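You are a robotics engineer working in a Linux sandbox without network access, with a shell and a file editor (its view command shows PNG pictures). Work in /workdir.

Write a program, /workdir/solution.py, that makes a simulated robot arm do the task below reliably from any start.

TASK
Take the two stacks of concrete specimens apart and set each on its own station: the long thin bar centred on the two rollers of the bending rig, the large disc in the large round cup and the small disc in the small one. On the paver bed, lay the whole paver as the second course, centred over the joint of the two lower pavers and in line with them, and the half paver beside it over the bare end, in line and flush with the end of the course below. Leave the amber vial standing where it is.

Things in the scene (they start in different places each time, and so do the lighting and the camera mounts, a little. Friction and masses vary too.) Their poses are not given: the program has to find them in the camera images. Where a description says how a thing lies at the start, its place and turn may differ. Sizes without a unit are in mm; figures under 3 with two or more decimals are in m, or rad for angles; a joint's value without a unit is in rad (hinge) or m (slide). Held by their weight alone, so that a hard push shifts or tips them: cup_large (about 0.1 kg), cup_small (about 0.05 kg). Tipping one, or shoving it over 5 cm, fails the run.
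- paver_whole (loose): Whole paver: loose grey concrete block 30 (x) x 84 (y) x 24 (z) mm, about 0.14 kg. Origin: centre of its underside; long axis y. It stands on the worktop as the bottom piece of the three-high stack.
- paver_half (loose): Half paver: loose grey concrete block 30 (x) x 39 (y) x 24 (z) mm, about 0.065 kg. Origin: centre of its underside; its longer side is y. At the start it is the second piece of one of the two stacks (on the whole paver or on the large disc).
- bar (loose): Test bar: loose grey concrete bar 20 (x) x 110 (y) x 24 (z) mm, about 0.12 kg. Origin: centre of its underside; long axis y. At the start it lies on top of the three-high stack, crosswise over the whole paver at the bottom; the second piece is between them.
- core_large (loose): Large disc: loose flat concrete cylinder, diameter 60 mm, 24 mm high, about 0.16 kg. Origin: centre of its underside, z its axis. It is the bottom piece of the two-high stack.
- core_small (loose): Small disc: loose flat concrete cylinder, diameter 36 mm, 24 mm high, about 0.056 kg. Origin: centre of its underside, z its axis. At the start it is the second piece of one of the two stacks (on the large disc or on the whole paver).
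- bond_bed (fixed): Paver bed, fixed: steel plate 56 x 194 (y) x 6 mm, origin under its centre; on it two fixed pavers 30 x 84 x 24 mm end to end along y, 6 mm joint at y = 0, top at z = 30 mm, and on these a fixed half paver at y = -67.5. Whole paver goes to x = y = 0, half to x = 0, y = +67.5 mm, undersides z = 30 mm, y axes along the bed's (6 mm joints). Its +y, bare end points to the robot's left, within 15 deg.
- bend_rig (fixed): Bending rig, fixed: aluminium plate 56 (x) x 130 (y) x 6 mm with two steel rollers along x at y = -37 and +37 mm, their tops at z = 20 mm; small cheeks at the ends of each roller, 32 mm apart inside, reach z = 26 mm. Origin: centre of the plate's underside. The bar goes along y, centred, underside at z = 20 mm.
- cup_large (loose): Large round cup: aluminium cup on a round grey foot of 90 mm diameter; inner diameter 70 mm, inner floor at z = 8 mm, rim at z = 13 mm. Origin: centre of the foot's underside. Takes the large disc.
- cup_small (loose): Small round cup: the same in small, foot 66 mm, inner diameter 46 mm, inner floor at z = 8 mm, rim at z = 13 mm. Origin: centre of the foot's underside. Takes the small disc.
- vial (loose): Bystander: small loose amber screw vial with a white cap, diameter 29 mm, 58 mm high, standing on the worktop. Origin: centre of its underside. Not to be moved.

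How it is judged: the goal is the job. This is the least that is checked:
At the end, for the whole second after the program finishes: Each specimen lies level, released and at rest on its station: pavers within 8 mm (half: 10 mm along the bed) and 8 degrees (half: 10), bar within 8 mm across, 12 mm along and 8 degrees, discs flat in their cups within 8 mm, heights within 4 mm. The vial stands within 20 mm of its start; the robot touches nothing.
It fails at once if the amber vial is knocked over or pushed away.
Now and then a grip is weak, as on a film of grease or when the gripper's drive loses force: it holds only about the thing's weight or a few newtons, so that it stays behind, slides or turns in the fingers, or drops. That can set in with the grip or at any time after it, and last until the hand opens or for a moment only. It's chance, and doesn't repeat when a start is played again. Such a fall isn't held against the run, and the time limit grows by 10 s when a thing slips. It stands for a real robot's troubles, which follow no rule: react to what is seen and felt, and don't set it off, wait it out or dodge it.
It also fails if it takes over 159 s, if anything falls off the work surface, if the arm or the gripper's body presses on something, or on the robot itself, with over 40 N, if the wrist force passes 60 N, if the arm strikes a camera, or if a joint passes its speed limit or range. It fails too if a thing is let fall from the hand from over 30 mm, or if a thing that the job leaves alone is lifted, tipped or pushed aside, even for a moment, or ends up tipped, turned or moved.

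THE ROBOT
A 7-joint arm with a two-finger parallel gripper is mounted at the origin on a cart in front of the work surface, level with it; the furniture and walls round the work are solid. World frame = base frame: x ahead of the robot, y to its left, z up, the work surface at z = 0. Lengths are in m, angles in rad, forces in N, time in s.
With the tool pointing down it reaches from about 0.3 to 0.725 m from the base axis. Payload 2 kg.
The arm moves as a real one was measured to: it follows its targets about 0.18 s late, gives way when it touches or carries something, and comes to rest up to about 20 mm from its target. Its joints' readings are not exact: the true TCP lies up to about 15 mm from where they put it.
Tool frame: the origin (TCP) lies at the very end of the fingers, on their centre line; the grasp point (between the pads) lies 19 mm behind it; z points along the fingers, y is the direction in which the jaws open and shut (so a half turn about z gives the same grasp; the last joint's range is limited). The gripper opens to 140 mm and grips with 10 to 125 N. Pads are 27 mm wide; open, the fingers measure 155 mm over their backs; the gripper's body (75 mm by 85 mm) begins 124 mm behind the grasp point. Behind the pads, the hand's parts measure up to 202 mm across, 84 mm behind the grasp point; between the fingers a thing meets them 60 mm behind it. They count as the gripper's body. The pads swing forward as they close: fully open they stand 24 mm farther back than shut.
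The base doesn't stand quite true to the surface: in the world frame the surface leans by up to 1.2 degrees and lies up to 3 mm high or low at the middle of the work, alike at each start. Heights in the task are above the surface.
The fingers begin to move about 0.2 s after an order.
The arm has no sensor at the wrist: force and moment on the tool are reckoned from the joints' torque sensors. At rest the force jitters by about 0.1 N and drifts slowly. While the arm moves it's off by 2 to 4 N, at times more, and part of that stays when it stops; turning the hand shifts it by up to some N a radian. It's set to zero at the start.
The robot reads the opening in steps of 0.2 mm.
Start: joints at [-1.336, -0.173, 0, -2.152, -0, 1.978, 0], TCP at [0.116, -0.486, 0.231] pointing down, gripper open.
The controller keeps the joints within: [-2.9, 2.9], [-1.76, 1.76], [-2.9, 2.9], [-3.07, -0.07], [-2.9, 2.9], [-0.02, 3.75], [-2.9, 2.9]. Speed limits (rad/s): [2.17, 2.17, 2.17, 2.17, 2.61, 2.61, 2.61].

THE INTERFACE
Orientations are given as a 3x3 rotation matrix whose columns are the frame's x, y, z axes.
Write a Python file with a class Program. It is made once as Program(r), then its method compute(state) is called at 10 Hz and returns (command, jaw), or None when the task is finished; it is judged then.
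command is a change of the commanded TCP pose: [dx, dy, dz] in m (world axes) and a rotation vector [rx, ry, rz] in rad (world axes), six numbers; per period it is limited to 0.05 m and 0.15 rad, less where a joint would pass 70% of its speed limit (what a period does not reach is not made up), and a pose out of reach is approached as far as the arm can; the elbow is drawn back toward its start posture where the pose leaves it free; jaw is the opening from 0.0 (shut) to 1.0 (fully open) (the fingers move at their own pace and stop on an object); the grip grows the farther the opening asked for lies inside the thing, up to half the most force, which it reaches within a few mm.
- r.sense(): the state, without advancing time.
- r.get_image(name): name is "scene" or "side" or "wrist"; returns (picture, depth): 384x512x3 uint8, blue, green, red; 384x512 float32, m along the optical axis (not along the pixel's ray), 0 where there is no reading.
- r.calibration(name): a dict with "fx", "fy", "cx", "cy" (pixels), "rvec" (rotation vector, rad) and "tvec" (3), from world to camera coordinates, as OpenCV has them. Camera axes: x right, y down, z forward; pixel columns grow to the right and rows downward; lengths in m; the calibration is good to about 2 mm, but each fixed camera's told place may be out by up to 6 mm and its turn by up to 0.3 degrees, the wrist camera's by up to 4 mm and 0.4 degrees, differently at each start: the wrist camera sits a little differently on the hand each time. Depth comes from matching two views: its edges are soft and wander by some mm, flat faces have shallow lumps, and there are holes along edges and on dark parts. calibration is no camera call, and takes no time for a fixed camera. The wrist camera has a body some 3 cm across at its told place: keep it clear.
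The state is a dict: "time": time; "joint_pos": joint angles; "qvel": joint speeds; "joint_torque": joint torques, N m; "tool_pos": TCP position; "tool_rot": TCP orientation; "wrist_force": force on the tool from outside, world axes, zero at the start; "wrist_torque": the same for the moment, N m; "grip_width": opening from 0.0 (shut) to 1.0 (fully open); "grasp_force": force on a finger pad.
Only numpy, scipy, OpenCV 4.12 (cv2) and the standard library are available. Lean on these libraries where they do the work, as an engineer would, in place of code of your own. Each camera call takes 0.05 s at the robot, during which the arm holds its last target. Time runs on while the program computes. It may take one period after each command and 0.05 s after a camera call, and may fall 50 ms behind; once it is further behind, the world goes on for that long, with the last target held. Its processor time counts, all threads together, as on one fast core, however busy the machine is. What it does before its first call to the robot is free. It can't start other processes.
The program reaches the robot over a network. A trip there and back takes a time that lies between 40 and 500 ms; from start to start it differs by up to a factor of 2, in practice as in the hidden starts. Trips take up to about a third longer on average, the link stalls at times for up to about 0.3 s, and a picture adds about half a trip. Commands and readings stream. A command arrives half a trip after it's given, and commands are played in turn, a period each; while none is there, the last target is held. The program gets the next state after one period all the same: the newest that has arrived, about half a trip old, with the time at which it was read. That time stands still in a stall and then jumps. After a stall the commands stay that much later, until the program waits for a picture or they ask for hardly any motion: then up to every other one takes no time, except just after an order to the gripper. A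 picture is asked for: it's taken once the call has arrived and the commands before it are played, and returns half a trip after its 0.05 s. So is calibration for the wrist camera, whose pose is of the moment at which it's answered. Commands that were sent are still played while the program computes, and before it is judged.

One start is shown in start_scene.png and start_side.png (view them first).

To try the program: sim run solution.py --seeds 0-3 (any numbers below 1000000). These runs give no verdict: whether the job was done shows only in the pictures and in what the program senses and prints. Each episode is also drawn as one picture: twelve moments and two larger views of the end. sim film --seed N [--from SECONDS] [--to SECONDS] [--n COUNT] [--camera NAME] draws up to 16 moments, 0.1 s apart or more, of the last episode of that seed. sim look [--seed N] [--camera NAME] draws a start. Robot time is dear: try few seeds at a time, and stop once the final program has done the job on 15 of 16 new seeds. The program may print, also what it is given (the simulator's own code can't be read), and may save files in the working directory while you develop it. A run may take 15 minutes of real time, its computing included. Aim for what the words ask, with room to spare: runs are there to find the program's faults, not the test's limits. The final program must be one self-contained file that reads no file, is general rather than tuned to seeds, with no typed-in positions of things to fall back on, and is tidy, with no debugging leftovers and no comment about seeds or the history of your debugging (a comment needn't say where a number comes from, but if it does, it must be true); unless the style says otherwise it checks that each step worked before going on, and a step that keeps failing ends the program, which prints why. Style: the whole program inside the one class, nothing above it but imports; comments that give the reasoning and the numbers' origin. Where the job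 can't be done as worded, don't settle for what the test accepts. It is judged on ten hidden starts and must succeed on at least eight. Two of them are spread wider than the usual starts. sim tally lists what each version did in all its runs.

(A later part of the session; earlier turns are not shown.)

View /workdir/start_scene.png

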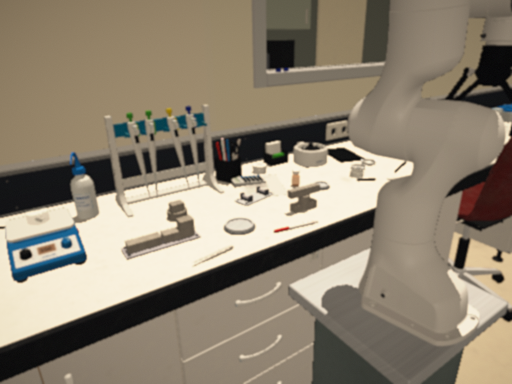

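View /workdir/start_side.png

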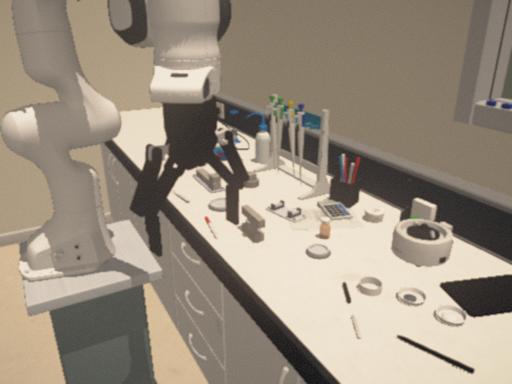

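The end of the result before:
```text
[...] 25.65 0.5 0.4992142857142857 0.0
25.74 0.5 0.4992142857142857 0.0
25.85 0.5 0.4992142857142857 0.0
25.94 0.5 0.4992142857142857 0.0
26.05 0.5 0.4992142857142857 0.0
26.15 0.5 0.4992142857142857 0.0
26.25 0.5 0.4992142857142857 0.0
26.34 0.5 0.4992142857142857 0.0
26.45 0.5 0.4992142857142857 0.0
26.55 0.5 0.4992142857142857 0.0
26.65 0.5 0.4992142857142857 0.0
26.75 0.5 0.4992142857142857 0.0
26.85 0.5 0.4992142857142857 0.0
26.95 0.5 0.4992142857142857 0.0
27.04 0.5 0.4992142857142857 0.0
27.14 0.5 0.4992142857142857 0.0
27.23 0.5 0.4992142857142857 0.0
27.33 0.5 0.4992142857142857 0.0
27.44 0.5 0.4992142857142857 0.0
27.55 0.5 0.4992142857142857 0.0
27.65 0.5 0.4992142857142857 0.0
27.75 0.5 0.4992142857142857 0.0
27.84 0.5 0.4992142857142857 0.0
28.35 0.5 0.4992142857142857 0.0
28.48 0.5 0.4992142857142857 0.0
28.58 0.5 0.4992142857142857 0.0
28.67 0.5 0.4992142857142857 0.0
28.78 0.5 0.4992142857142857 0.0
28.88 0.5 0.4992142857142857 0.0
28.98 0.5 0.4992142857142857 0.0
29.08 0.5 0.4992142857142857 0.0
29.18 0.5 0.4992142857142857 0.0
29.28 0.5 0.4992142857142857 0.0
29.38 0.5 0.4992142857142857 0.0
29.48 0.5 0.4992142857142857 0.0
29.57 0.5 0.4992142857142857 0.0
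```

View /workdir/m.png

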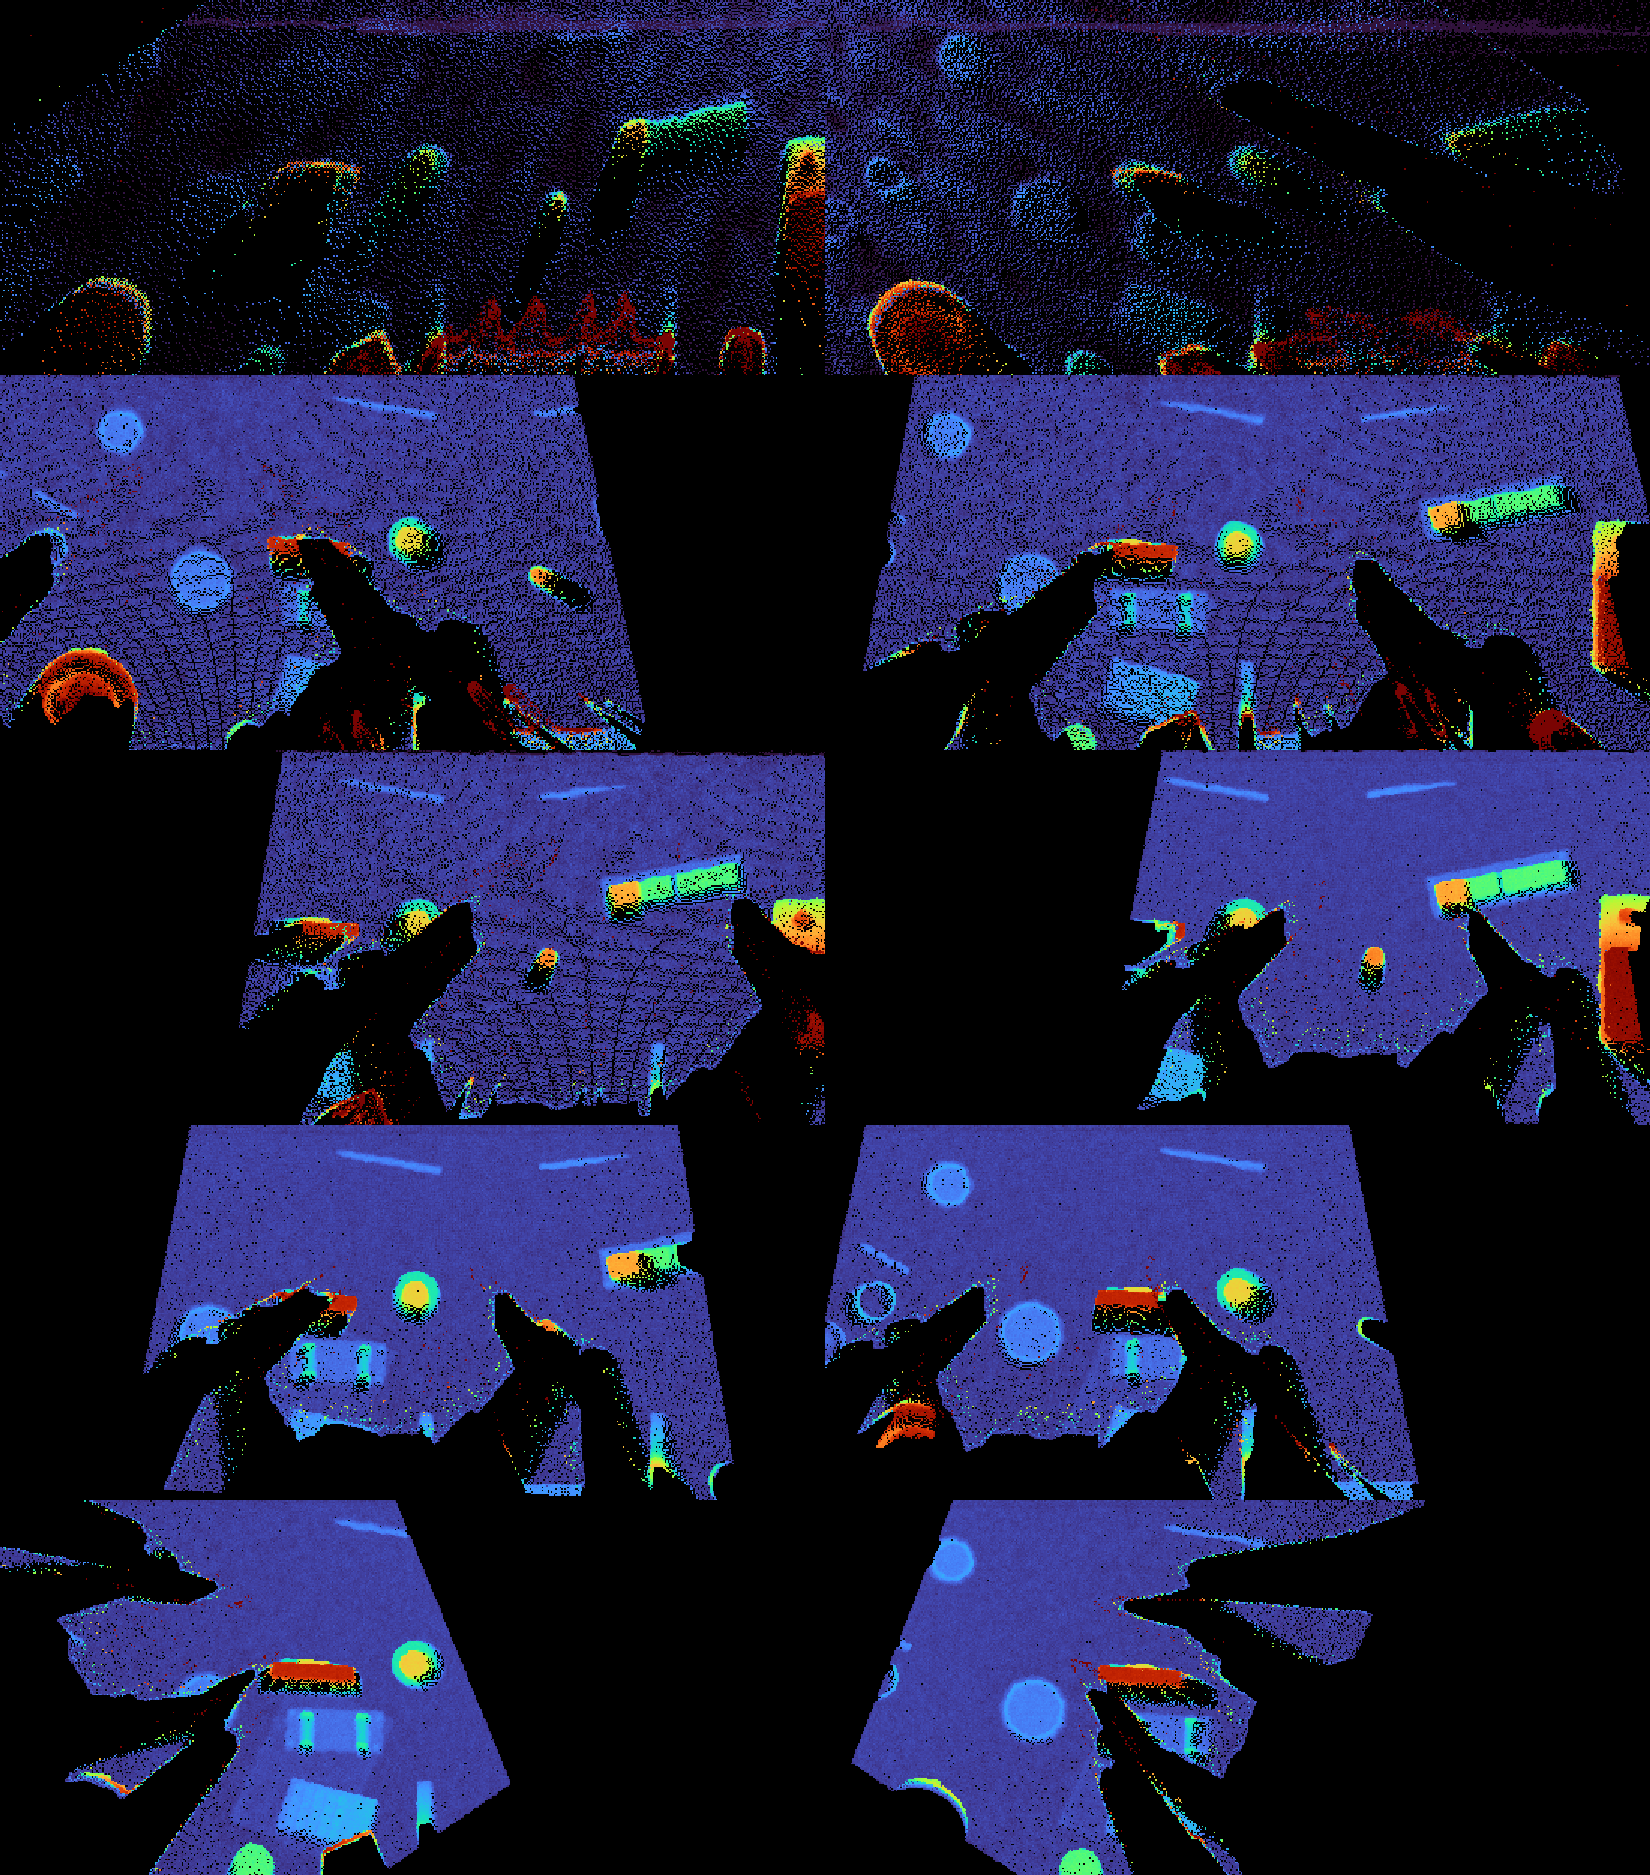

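```bash
cd /workdir; cat > v2.py <<'E'
import pickle,glob,cv2,numpy as np
from scipy.spatial.transform import Rotation as Ro
np.set_printoptions(precision=1,suppress=True,linewidth=250)
log,shots=pickle.load(open(glob.glob('data/probe*')[0],'rb'))
def cloud(i):
    n,im,d,c,st=shots[i]
    Rc=Ro.from_rotvec(c['rvec']).as_matrix();pc=-Rc.T@c['tvec']
    v,u=np.mgrid[:384,:512]
    return np.dstack([(u-c['cx'])/c['fx']*d,(v-c['cy'])/c['fy']*d,d])@Rc+pc
outs=[]
for i in (10,11,12,13):
    n,im,d,c,st=shots[i];P=(cloud(i)-st['tool_pos'])@st['tool_rot']*1000
    m=(d>0)&(d<.27);Q=P[m]
    o=np.full((440,880,3),255,'u1')
    for a,off in((1,220),(0,660)):
        o[np.clip(((Q[:,2]+200)*2).astype(int),0,439),np.clip((Q[:,a]*2+off).astype(int),0,879)]=0
    for z in range(0,440,40): o[z,::4]=(0,0,255)
    for z in range(20,880,40): o[::4,z]=(0,0,255)
    outs.append(o)
cv2.imwrite('m.png',np.vstack([np.hstack(outs[:2]),np.hstack(outs[2:])]))
P=cloud(8);print((P[165:215,385,2]*1000));print(P[187,325:440,2]*1000)
P=cloud(9);print((P[190:255,245,2]*1000))
for i in (0,1):
  P=cloud(i);Q=P[(shots[i][2]>0)&(abs(P[...,1])<.5)]
  print([(x,round(float(np.percentile(Q[(Q[:,0]>x)&(Q[:,0]<x+.02),2],99.5)),3)) for x in np.arange(.64,.84,.02).round(2).tolist()])
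print(shots[13][1][205:240:2,246:268:2,1]);print((shots[13][2][205:240:2,246:268:2]*1000))
# lag
p=np.array([l[1] for l in log]);m=np.array([l[0]['tool_pos'] for l in log])
N=10;idx=np.arange(N,150)
A=np.stack([p[idx-k,1] for k in range(N)],1);y=m[idx,1]
from scipy.optimize import nnls
np.set_printoptions(precision=2);w=nnls(A,y)[0];print(w,w@np.arange(N))
a=cv2.resize(shots[10][1][150:330,130:430],None,fx=4,fy=4,interpolation=cv2.INTER_CUBIC);cv2.imwrite('m2.png',a)
E
python3 v2.py
```

View /workdir/m.png

View /workdir/m2.png

```text
[11.1 12.5 11.7 10.9 11.4 12.9 14.5 18.6 20.8 25.5 28.5 33.  34.9 35.7 37.4 36.3 36.5 36.7 36.3 36.6 35.8 36.2 36.8 35.9 36.9 37.7 37.1 36.6 37.4 36.7 35.9 37.1 33.4 26.5 17.3 15.2 12.2 10.3  8.9  8.2  9.7  7.2  8.3  9.2  8.4  7.   8.  10.   9.5
  9.4]
[26.2 27.2 28.5 27.5 26.8 27.6 29.7 29.7 31.6 32.6 33.5 32.9 34.3 34.3 35.8 37.1 36.2 35.8 36.8 37.4 36.6 37.5 36.6 36.4 37.1 37.1 36.1 35.  32.7 28.  24.2 24.4 27.6 31.6 35.3 36.3 38.  37.8 37.1 35.6 37.2 36.7 36.3 38.5 37.2 36.  36.6 37.7 37.9
 36.4 36.4 37.3 36.2 36.7 37.  36.3 36.4 37.4 35.8 37.5 36.8 35.9 36.  35.7 37.1 35.8 34.7 37.1 36.7 35.8 35.3 35.  36.2 36.9 36.1 35.1 36.  35.4 36.4 37.3 37.7 37.7 36.3 35.4 35.3 35.9 37.1 36.3 36.7 37.4 36.  36.  36.3 35.7 36.4 35.3 36.3 35.5
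 36.9 33.9 26.2 12.5  8.3  6.9  4.9  5.5  6.5  6.8  6.   6.2  6.6  7.8  6.4  7.8  6.1]
[  8.1   8.9   7.8   8.2   9.    7.9   8.6   9.    6.4   7.    7.7  12.9  17.5  24.   29.6  30.   32.   31.8  31.5  31.5  32.4  31.2  32.6  33.   33.1  34.9  36.3  41.3  46.   51.3  54.8  56.6  55.4  57.6  56.3  55.6  57.7  57.5  58.   58.   55.7
  56.7  56.6  56.6  57.6  56.8  57.1  58.6  56.7  57.5  57.2  57.1  56.6  58.4  56.4  54.9  46.6 372.2  19.3  11.4  11.2  11.1  10.7  10.5   9.7]
[(0.64, 0.029), (0.66, 0.066), (0.68, 0.267), (0.7, 0.275), (0.72, 0.294), (0.74, 0.284), (0.76, 0.286), (0.78, 0.277), (0.8, 0.262), (0.82, 0.256)]
[(0.64, 0.013), (0.66, 0.067), (0.68, 0.07), (0.7, 0.264), (0.72, 0.269), (0.74, 0.279), (0.76, 0.271), (0.78, 0.269), (0.8, 0.271), (0.82, 0.248)]
[[224 223 220 224 206 167 135 129 129 131 134]
 [222 222 222 224 224 223 162 133 128 131 135]
 [221 219 223 223 224 222 211 175 133 130 132]
 [222 222 221 222 221 223 223 219 217 186 171]
 [224 222 221 221 223 223 223 221 207 201 207]
 [224 218 218 223 222 223 184 147 132 135 133]
 [221 222 220 221 221 222 170 126 113 116 118]
 [220 221 221 222 220 224 166 120  74  72  71]
 [220 221 219 221 222 225 170 114  74  67  65]
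 [220 220 219 221 221 226 172 114  79  84  81]
 [221 222 223 221 220 221 160 104  82  85  85]
 [221 223 220 220 221 217 148  96  78  83  87]
 [224 222 220 222 221 224 192 113  83  88  85]
 [179 215 223 224 220 226 225 141  79  82  85]
 [ 51 153 219 162 129 130 136  91  75  74  79]
 [ 31  98 201 122  61  64  71  64  71  67  73]
 [ 24  94 198 111  63  67  69  64  67  63  68]
 [ 29  98 192 125  99  98  96  96  94  91  86]]
[[378.9 379.5 379.4 379.5 379.4 381.2 380.8 380.4 380.1 380.8 379.7]
 [379.8 380.3 380.7 379.9 380.5 380.7 380.1 378.9 379.3 379.8 380.4]
 [381.5 379.3 381.1 381.4 380.5 381.7 380.4 382.5 382.6 381.1 379.7]
 [382.7 382.  381.5 382.5 381.6 383.  382.7 382.7 380.9 383.4 381.8]
 [382.6 383.4 382.9 383.4 383.3 381.9 383.5 383.1 383.7 382.8 382.4]
 [383.  382.4 383.5 381.6 383.  381.7 381.4 383.  383.2 383.5 383.1]
 [383.7 383.6 385.2 382.7 383.3 382.9 383.5 381.8 381.6 380.6 382.7]
 [384.  384.1 385.1 383.3 383.9 384.6 383.4 384.6 377.6 375.3 376.1]
 [384.3 385.  384.8 385.8 384.7 383.8 385.4 383.1 374.1 368.2 365.3]
 [385.2 386.4 385.3 385.5 385.  385.7 384.9 381.5 366.4 361.8 360.1]
 [385.9 386.6 386.  386.4 385.8 386.5 386.5 378.7 363.4 361.8 361. ]
 [386.  386.5 385.6 386.8 386.1 386.  386.2 373.9 362.1 360.5 361.7]
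 [387.  388.5 387.2 386.6 387.8 386.9 387.7 374.8 362.9 361.5 363.2]
 [  0.  373.  386.3 386.5 384.9 386.8 384.6 375.5 362.1 360.6 358.3]
 [  0.    0.    0.    0.  350.1 355.9 364.5 357.3 345.2 340.7 340.4]
 [197.6   0.    0.  344.  327.4 330.  332.8 334.  331.7 327.  329.8]
 [193.9 241.6 365.5 332.1 320.5 322.7 324.4 324.8 323.  321.6 322.8]
 [191.7   0.  358.9 321.4 317.3 317.7 317.1 318.  318.4 316.9 316.3]]
[0.   0.   0.   0.   0.53 0.46 0.   0.   0.   0.02] 4.53318428433223
```

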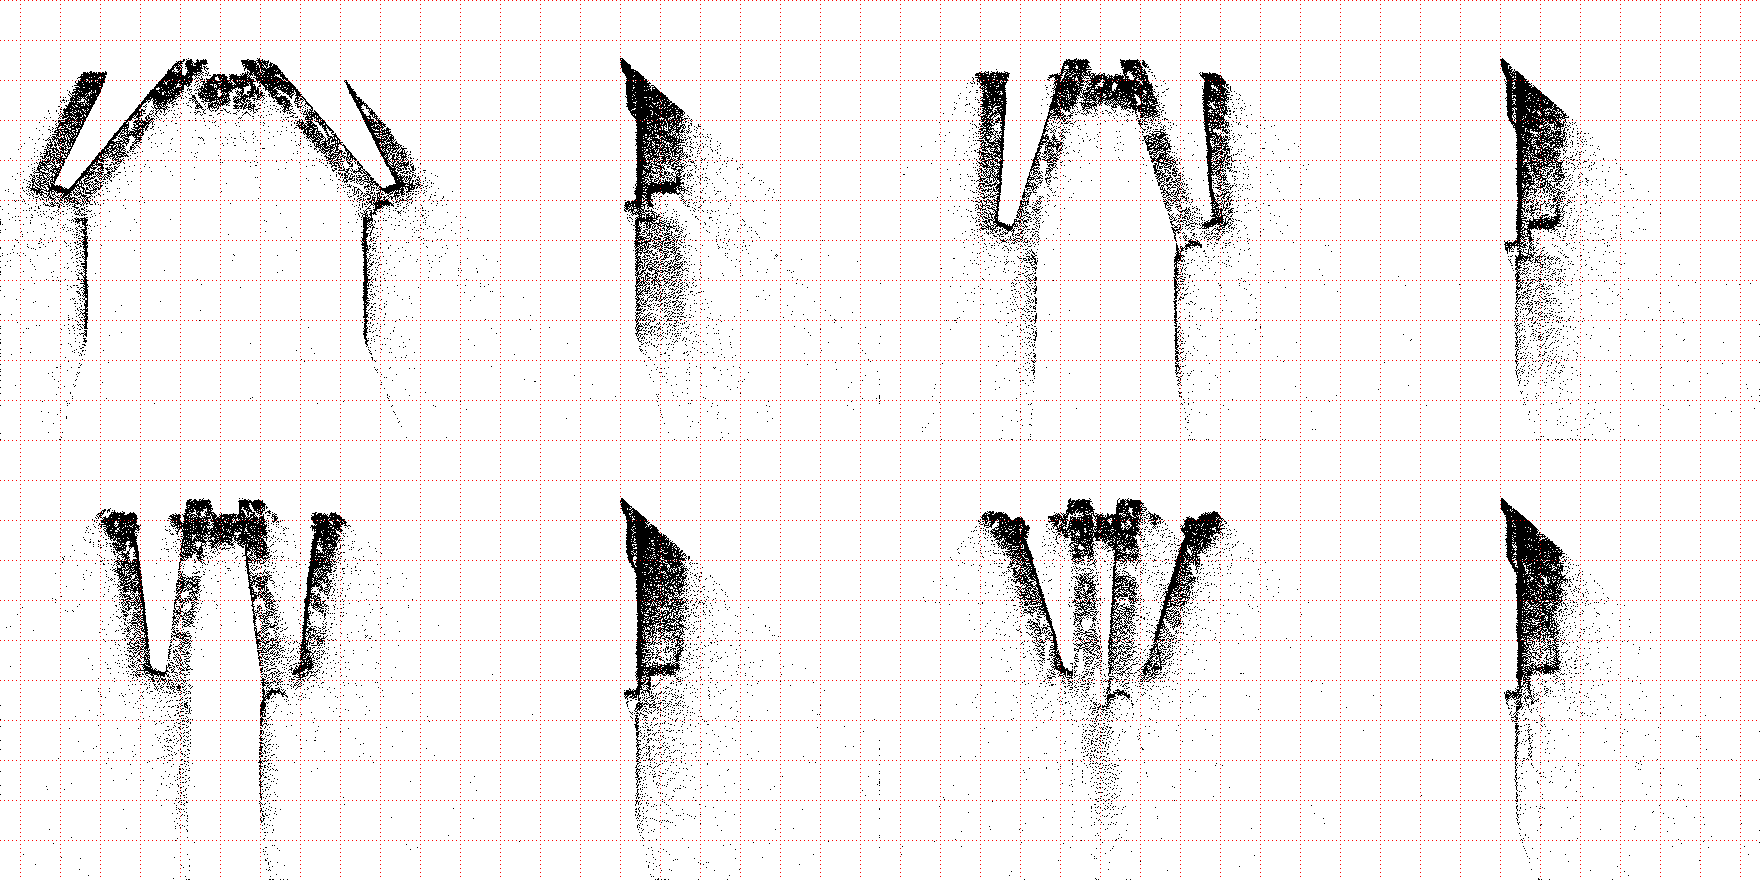

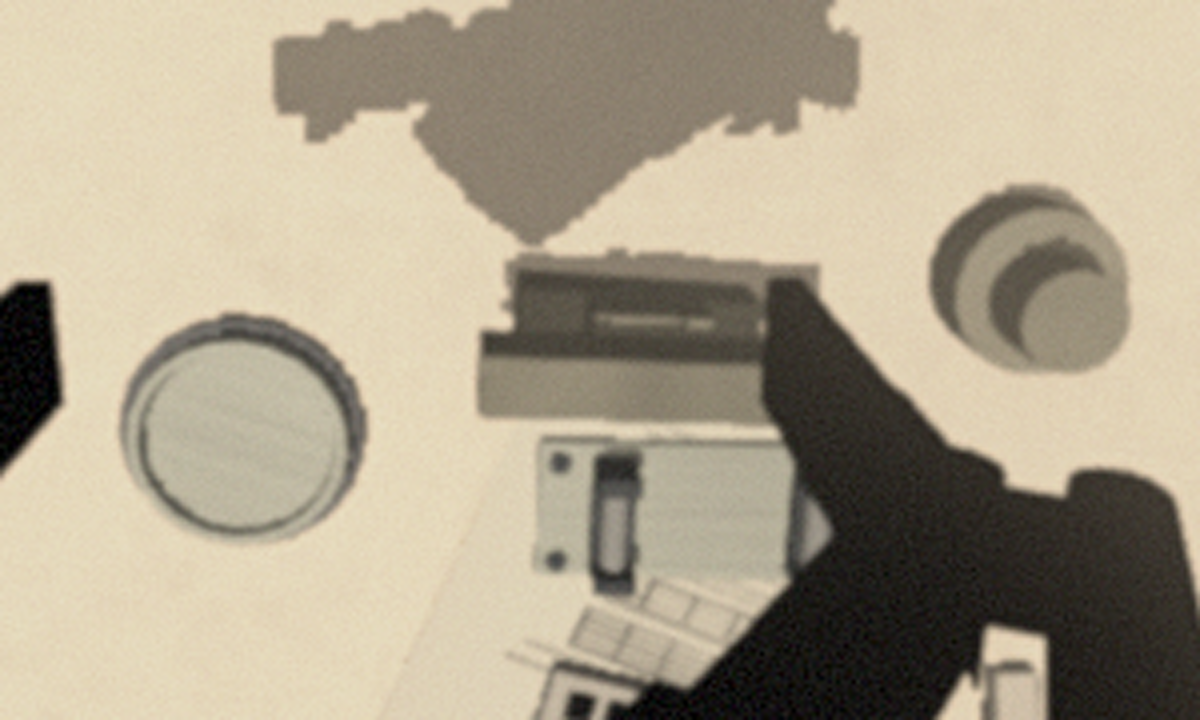

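```bash
cd /workdir; cat > v3.py <<'E'
import pickle,glob,cv2,numpy as np
from scipy.spatial.transform import Rotation as Ro
np.set_printoptions(precision=1,suppress=True,linewidth=250)
log,shots=pickle.load(open(glob.glob('data/probe*')[0],'rb'))
def cloud(i):
    n,im,d,c,st=shots[i]
    Rc=Ro.from_rotvec(c['rvec']).as_matrix();pc=-Rc.T@c['tvec']
    v,u=np.mgrid[:384,:512]
    P=np.dstack([(u-c['cx'])/c['fx']*d,(v-c['cy'])/c['fy']*d,d])@Rc+pc
    Q=P[(d>.25)&(P[...,0]>.3)]*1000;m=abs(Q[:,2])<30
    for t in(10,5,3,3):
        A=np.c_[Q[:,:2],np.ones(len(Q))];k=np.linalg.lstsq(A[m],Q[m,2],rcond=None)[0];h=Q[:,2]-A@k;m=abs(h)<t
    Q[:,2]=h;return Q
for i,c,r in((15,(580,-272),52),(10,(378,-385),40)):
    Q=cloud(i);c=np.array(c,float)
    for _ in range(5): c=Q[(np.linalg.norm(Q[:,:2]-c,axis=1)<r+5)&(Q[:,2]>4),:2].mean(0)
    rr=np.linalg.norm(Q[:,:2]-c,axis=1);print(c,[(k,round(float(np.median(Q[(abs(rr-k)<.5),2])),1)) for k in range(r-26,r)])
from scipy.interpolate import griddata
Q=cloud(14);X,Y=np.mgrid[570:650:2,-190:-30:2]
m=(abs(Q[:,0]-610)<60)&(abs(Q[:,1]+110)<100)
H=griddata(Q[m,:2],Q[m,2],(X,Y))
for row in H: print(''.join('%3d'%round(v) for v in np.nan_to_num(row[5:-5])))
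n,im,d,c,st=shots[3]
g=np.max([cv2.cvtColor(shots[i][1],cv2.COLOR_BGR2GRAY) for i in (3,4,5)],0)
X,Y=np.mgrid[-30:20:.2,-90:90:.2]
P=(np.dstack([X,Y,0*X-24]).reshape(-1,3)/1000)@st['tool_rot'].T+st['tool_pos']
uv=cv2.projectPoints(P,c['rvec'],c['tvec'],np.array([[c['fx'],0,c['cx']],[0,c['fy'],c['cy']],[0,0,1]]),None)[0].reshape(*X.shape,2).astype('f4')
o=cv2.cvtColor(cv2.remap(g,uv,None,1),cv2.COLOR_GRAY2BGR)
for y in(-77.5,-70,70,77.5): o[:,int((y+90)/.2)]=(0,0,255)
for x in(-13.5,13.5): o[int((x+30)/.2)]=(0,0,255)
cv2.imwrite('m.png',o)
E
python3 v3.py
```

View /workdir/m.png

```text
[ 578.9 -272.6] [(26, 7.9), (27, 7.8), (28, 7.9), (29, 7.7), (30, 8.1), (31, 8.0), (32, 8.1), (33, 8.6), (34, 9.1), (35, 10.3), (36, 11.3), (37, 12.0), (38, 11.8), (39, 9.8), (40, 7.5), (41, 5.6), (42, 4.5), (43, 3.4), (44, 2.6), (45, 1.6), (46, 0.5), (47, 0.5), (48, 0.2), (49, 0.0), (50, 0.0), (51, -0.0)]
[ 378.2 -384.7] [(14, 8.0), (15, 8.0), (16, 7.8), (17, 8.0), (18, 8.0), (19, 8.1), (20, 8.3), (21, 8.7), (22, 9.4), (23, 10.5), (24, 11.5), (25, 12.0), (26, 11.8), (27, 10.0), (28, 7.7), (29, 5.2), (30, 4.1), (31, 3.6), (32, 2.3), (33, 1.3), (34, 0.7), (35, 0.4), (36, 0.3), (37, 0.3), (38, 0.1), (39, 0.1)]
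  0  0  1  1  2  1  1  2  2  1  1  0  0  0  1  1  1  1  1  2  0  1  0  0  0  2  1  2  1  2  2  1  1  1  1  1  1  1  0  0  1  0  1  0  0  1  1  0  1  0  1  1  0  0 -1  0  0  0  0  0  0  1 -1 -1  0  0 -1  0  0  0
  0  0  1  1  2  1  2  1  1  1  0  1  1  0  0  1  1  1  1  1  1  1  0  2  1  1  1  1  1  1  1  1  1  1  1  0  0  0  1  1  2  2  1  1  0  1  2  1  1  1  1  1  0  0  2  0  0  1  0  0  0  1  1  0  0 -1  0  0  1  0
 -1 -1  0  1  1  1  1  1  1  0  2  1  2  0  1  0  1  0  1  1  0  0  0  0  0  1  2  3  2  1  2  1  1  0  0  0  1  0  0  2  1  1  1  1  1  1  0  2  1  1  2  1  1  1  1  1  1 -1  0  0  0 -1  1 -1 -1 -1  0 -2 -1  0
 -1  0  1  1  2  2  2  2  1  2  1  1  1  1  1  2  1  2  1  2  2  1  1  1  1  2  2  3  2  2  2  1  0  1  1  1  1  0  0  1  1  2  2  0  1  2  1  1  2  1  0  2  1  0  0  1  0  0 -1 -1 -1  0  1 -1 -1  0 -1  0  0  0
  0  0  1  2  1  2  3  2  2  3  4  3  2  4  3  3  4  4  4  5  5  4  3  4  3  3  2  1  2  2  3  2  3  5  3  1  3  4  2  1  1  2  1  1  0  1  2  1  1  1  2  0  2  2  1  1  1  1  0  1  1  1  1  0 -1 -1  0  0 -1 -1
  0  1  0  2  2 -1  2  4  6  6  6  7  6  5  5  5  5  6  7  6  6  6  6  6  4  5  5  4  5  5  4  5  5  5  5  4  5  6  3  4  3  3  2  3  3  2  3  3  1  1  1  4  3  1  2  3  2  2  3  1  1  2  0  1  1  2  1  0  0  0
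  1  1  0  1  2  0  2  4  7  8  9  7  7  6  6  6  7  8 18 15 14 15  8  7  5  6  6  4  6  6  6  6  6  6  6  5  5  5  5  5  5  5  6  6  4  6  4  4  3  6  5  5  5  6  5  7  5  5  5  5  4  4  4  5  5  5  5  4  2  2
  1  1  1  2  1  1  2  5  6  9  9  8  7  6  6  7 13 21 25 26 26 25 24 11  7  6  5  6  6  6  6  5  6  7  6  5  5  5  6  6  5  5  6  6  5  6  6  5  6  6  5  6  5  6  7  7  8  5  6  6  5  4  7  6  6  5  5  6  5  5
  1  1  1  1  0  1  3  5  7  8  8  7  7  6  8 14 21 24 26 26 25 26 26 22  6  5  5  6  6  5  6  5  6  6  6  5  6  5  6  6  6  6  7  6  5  5  5  7  6  6  6  7  5 10 23 24 24 22 12 16  7  5  5  5  5  6  7  6  7  6
  2  1  1  2  1  1  3  6  7  7  7  6  6  7  9 15 20 22 23 23 24 25 25 24 13  7  6  5  7  5  7  6  6  6  7  6  5  6  5  6  6  7  6  5  6  6  6  6  5  6  5  6  6 24 26 26 26 26 27 25 23 15  8  6  6  6  7  8  6  8
  1  2  0  2  2  2  4  6  6  6  6  6  6  7 10 15 19 20 21 22 22 23 23 22  8  6  6  6  6  6  6  6  6  6  5  5  6  6  5  5  6  5  6  6  5  7  6  6  6  7  6  6 13 25 25 25 26 25 25 25 22 17 12  7  5  7  7  8  9  8
  2  1  2  1  2  4  5  6  6  6  6  7  5  6  9 13 16 18 19 20 21 21 20 20 14  6  6  6  5  6  6  7  6  6  5  5  5  5  6  6  6  6  6  6  6  6  7  6  6  6  6  6 10 23 23 23 24 23 23 23 20 16 11  7  7  7  7  9  8  7
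  2  2  2  2  2  4  4  5  6  6  5  6  5  6  8 11 14 16 18 19 19 20 18 17 14  6  6  5  5  7  5  7  6  6  5  7  6  6  5  6  6  7  6  6  6  6  5  6  5  5  5  6 14 20 20 21 21 21 21 20 19 16 11  7  6  6  7  8  7  6
  2  2  1  1  2  3  4  5  6  6  5  6  6  7  7 10 13 16 17 18 19 19 19 16 12  7  5  7  6  6  6  5  6  6  7  6  6  7  7  7  5  6  6  6  6  5  7  5  6  6  6  7 11 17 19 21 20 20 19 18 17 14 11  7  6  7  7  7  7  5
  0  2  2  1  2  3  4  4  5  5  5  6  6  6  6  9 13 15 18 18 19 20 19 15 12  8  6  6  6  6  6  7  5  6  7  5  6  7  5  6  6  5  6  7  6  6  6  5  6  6  6  7 11 15 19 19 19 19 19 16 14 12 10  6  6  6  7  6  7  6
  1  1  2  1  2  2  3  4  6  5  6  6  5  6  5  9 13 15 18 19 19 19 18 15 12  6  5  6  5  6  6  6  6  6  5  5  7  5  6  6  6  5  5  6  5  6  5  6  6  6  6  6 11 14 17 20 20 20 18 16 13 10  8  7  6  6  6  7  6  5
  2  2  2  2  1  2  3  4  6  5  6  6  6  7  6 10 13 15 17 19 20 18 17 14 11  7  5  6  5  5  5  6  6  5  5  6  6  6  6  5  6  6  6  6  6  5  6  6  6  6  6  7 11 15 17 19 19 20 18 15 13  9  7  6  5  5  6  8  6  6
  2  2  1  1  2  1  2  4  6  7  5  6  7  6  7 10 13 15 18 19 20 19 16 14 10  7  6  6  5  6  6  5  6  5  6  6  6  6  5  6  6  7  6  6  6  6  6  6  6  5  6  5 10 14 17 20 19 20 19 16 12 10  7  6  6  5  6  5  6  5
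  1  2  1  1  1  1  3  6  6  6  7  6  6  6  7  9 12 15 18 19 20 18 16 14 10  7  6  6  5  6  6  6  5  5  6  6  5  5  6  5  6  6  5  6  6  6  5  6  6  6  5  6 10 14 16 18 20 20 18 15 13  9  8  6  6  7  5  6  6  5
  1  1  2  1  1  2  5  5  7  7  7  5  6  5  8  9 13 14 18 19 21 18 15 13 12  6  5  5  5  5  5  5  5  5  6  6  5  6  6  6  7  6  5  6  6  6  5  6  6  6  6  6  9 14 16 19 20 20 18 15 13 10  8  5  6  5  6  6  6  5
  1  1  2  1  1  2  5  6  7  7  5  6  6  7  7  9 13 16 18 19 19 17 15 13 11  6  6  6  5  5  5  6  5  6  6  6  5  6  6  6  6  6  5  6  6  6  7  6  6  7  6  6  9 13 16 18 20 19 18 16 12 10  7  6  5  5  6  6  6  5
  1  0  1  1  1  3  5  6  7  6  6  6  7  7  7 10 13 16 18 19 20 17 16 14 10  6  5  5  4  5  5  5  6  6  5  6  5  6  7  5  6  5  6  6  5  6  7  6  6  5  5  5  8 12 16 19 20 19 18 15 13 10  7  6  4  5  6  6  6  6
  1  1  1  2  2  4  6  6  6  6  6  5  6  6  7 10 13 16 18 19 20 18 15 13  9  6  5  5  5  5  5  4  5  5  5  4  6  5  6  6  7  6  6  5  5  5  6  6  7  5  5  6  7 13 17 19 21 20 19 15 13 10  7  6  6  5  5  6  6  5
  1  1  1  0  2  4  6  7  6  7  6  6  6  6  8 10 13 15 18 19 21 18 15 13  8  6  5  5  5  5  6  4  5  5  6  6  6  5  6  6  6  7  5  6  6  6  6  7  6  5  6  6  7 14 19 20 20 19 18 15 12  9  7  6  5  5  4  5  6  6
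  1  1  1  0  1  3  7  6  6  6  5  4  6  5  7 10 13 16 19 20 20 18 16 12  9  6  4  5  5  6  5  5  5  6  5  5  6  6  6  6  6  6  4  6  6  6  7  7  6  7  6  6  7 14 18 18 19 20 19 15 12  9  7  6  5  6  6  6  5  6
  0  0  1  1  1  3  6  7  7  7  6  6  6  6  6 10 14 16 19 20 21 18 17 12  9  6  4  5  6  5  5  6  6  6  6  6  6  4  6  6  6  6  6  6  7  6  6  6  6  5  6  5  9 15 17 18 20 20 18 16 13  9  6  5  6  7  5  5  5  5
  1  1  1  0  1  3  6  7  7  9  8  7  5  6  7 11 19 24 24 25 23 23 17 12  8  6  5  6  5  6  5  6  6  5  5  7  7  6  5  7  6  6  5  5  5  6  7  6  6  5  6  5  9 13 18 19 20 20 18 16 13  9  6  6  5  6  6  5  6  5
  0  2  0  0  1  3  6  8  9  8  8  7  6  5  7 14 22 24 25 25 25 25 23 16  8  6  6  5  6  6  5  6  6  6  6  5  5  6  5  6  6  6  5  6  6  7  6  7  5  6  5  5  7 17 21 24 22 23 22 15 12  8  6  5  5  5  6  6  5  4
  1  1  0  1  1  5  7  8  9  8  8  6  6  6  8 15 21 23 23 24 25 25 24 20  7  6  6  6  6  5  6  7  5  6  6  6  5  5  7  5  6  6  6  6  5  5  6  6  7  6  5  6  9 19 26 26 26 25 25 22 14  9  6  6  6  8  8  6  6  6
  0  1  1  0  2  3  6  7  6  8  6  6  6  6 10 15 19 20 21 22 22 23 21 18  7  6  4  6  7  5  6  6  6  7  5  6  6  5  6  7  5  6  5  5  6  6  5  6  6  6  6  6  9 19 24 25 25 26 26 24 19  8  6  5  6  9  8  7  5  6
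  1  0  1  1  2  3  5  6  6  6  5  5  5  5  9 14 17 17 18 19 20 20 19 16  8  6  5  5  5  7  5  6  5  5  5  5  6  5  6  5  5  6  5  5  6  5  6  6  6  6  6  5  9 18 21 23 24 24 25 23 19 11  6  5  6  8  8  8  6  5
  0  1  1  0  1  3  4  4  5  4  4  3  3  4  9 13 14 15 16 16 17 17 16 13  7  5  5  5  5  5  5  5  5  4  5  4  5  4  5  4  6  6  5  6  6  5  5  5  5  6  6  6  8 14 19 20 21 22 22 22 18 12  7  5  6  8  8  7  7  4
  0  1  0  1  2  2  3  3  3  3  2  3  2  4  7 10 11 12 13 13 14 14 12 10  6  3  4  3  4  3  4  5  4  4  4  3  3  3  3  4  6  5  5  4  4  4  5  4  4  4  5  5  6 10 16 17 18 19 19 19 17 12  7  5  6  7  6  5  5  4
  2  0  1  0  2  1  1  3  2  2  1  1  2  3  6  8  8  9 10 10 11 10  9  8  3  2  2  3  2  3  3  3  4  2  2  1  1  1  2  3  3  4  4  3  2  3  3  2  2  3  3  3  4  7 12 14 15 15 16 16 15 11  7  5  5  5  5  5  5  4
  1  2  0  0  1  1  2  1  1  2  1  1  1  2  4  6  6  6  7  8  8  8  7  5  2  1  1  1  1  1  1  2  1  2  1  1  0  1  0  1  2  2  2  1  2  1  1  0  0  1  1  2  2  4 10 11 12 12 13 13 13 10  6  4  4  4  4  4  4  3
  2  1  2  1  1  1  1  1  2  2  0  1  0  2  2  3  3  4  4  5  5  5  4  2  1  1  0 -1  1 -1  1  2  2  1  1  1  1  1  0  1  1  1  0  1  1  1  1  1  1  0  1  1  1  3  6  8  9  9 10 10 10  9  5  2  2  3  3  2  2  2
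  1  1  2  2  1  2  1  2  1  0  0  0  1  1  1  1  1  2  3  3  2  2  2  1  0  0  0  1  1  0  2  1  1  1  0  0  1  2  0  1  0  1  0  0  1  0  0  1  0  1  1  1 -1  2  4  5  6  6  6  7  7  6  5  2  1  1  2  1  1  1
  1  1  1  1  2  2  1  1  0  1  1  0  1  2  1  1  1  1  2  1  1  1  1  1  0  1  0  0  1  0  1  1  0  1  0  1  1  1  0  0 -1  0  0  1  1  1  1  1  1  0  1  0  0  1  2  3  4  3  4  4  4  4  3  1  1  1  2  1  0  0
  1  2  2  0  1  1  1  0  0  0  1  1  1  0  1  1  1  1  1  3  1  0  1  0  1  0  1  1  1  1  1  0  2  1  1  1  1  2  1  0  1  1 -1  1  1  1  0  0  1  1  1  1  1  0  1  2  2  2  2  2  3  3  2  1  1  1  1  0  0  1
  1  1  0  1  1  2  1  1  0  2  0  1  1  1  1  1  1  1  1  1  1  1  0  1  1  1  1  2  0  1  0  1  0  1  0  1  1  1  1  1  1  1  0  0  0  0  1  1  2  2  0  0  0  1  1  1  0  1  2  1  1  2  1  2  1  1  1  0  1 -1
```

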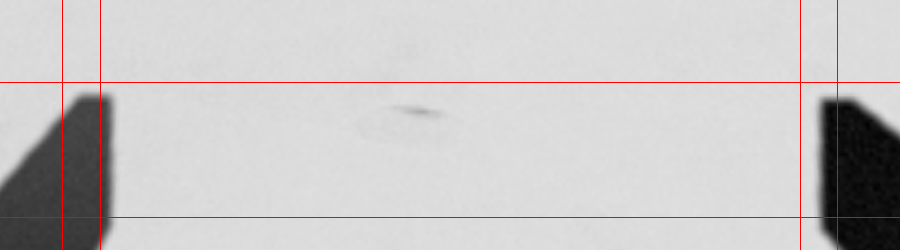

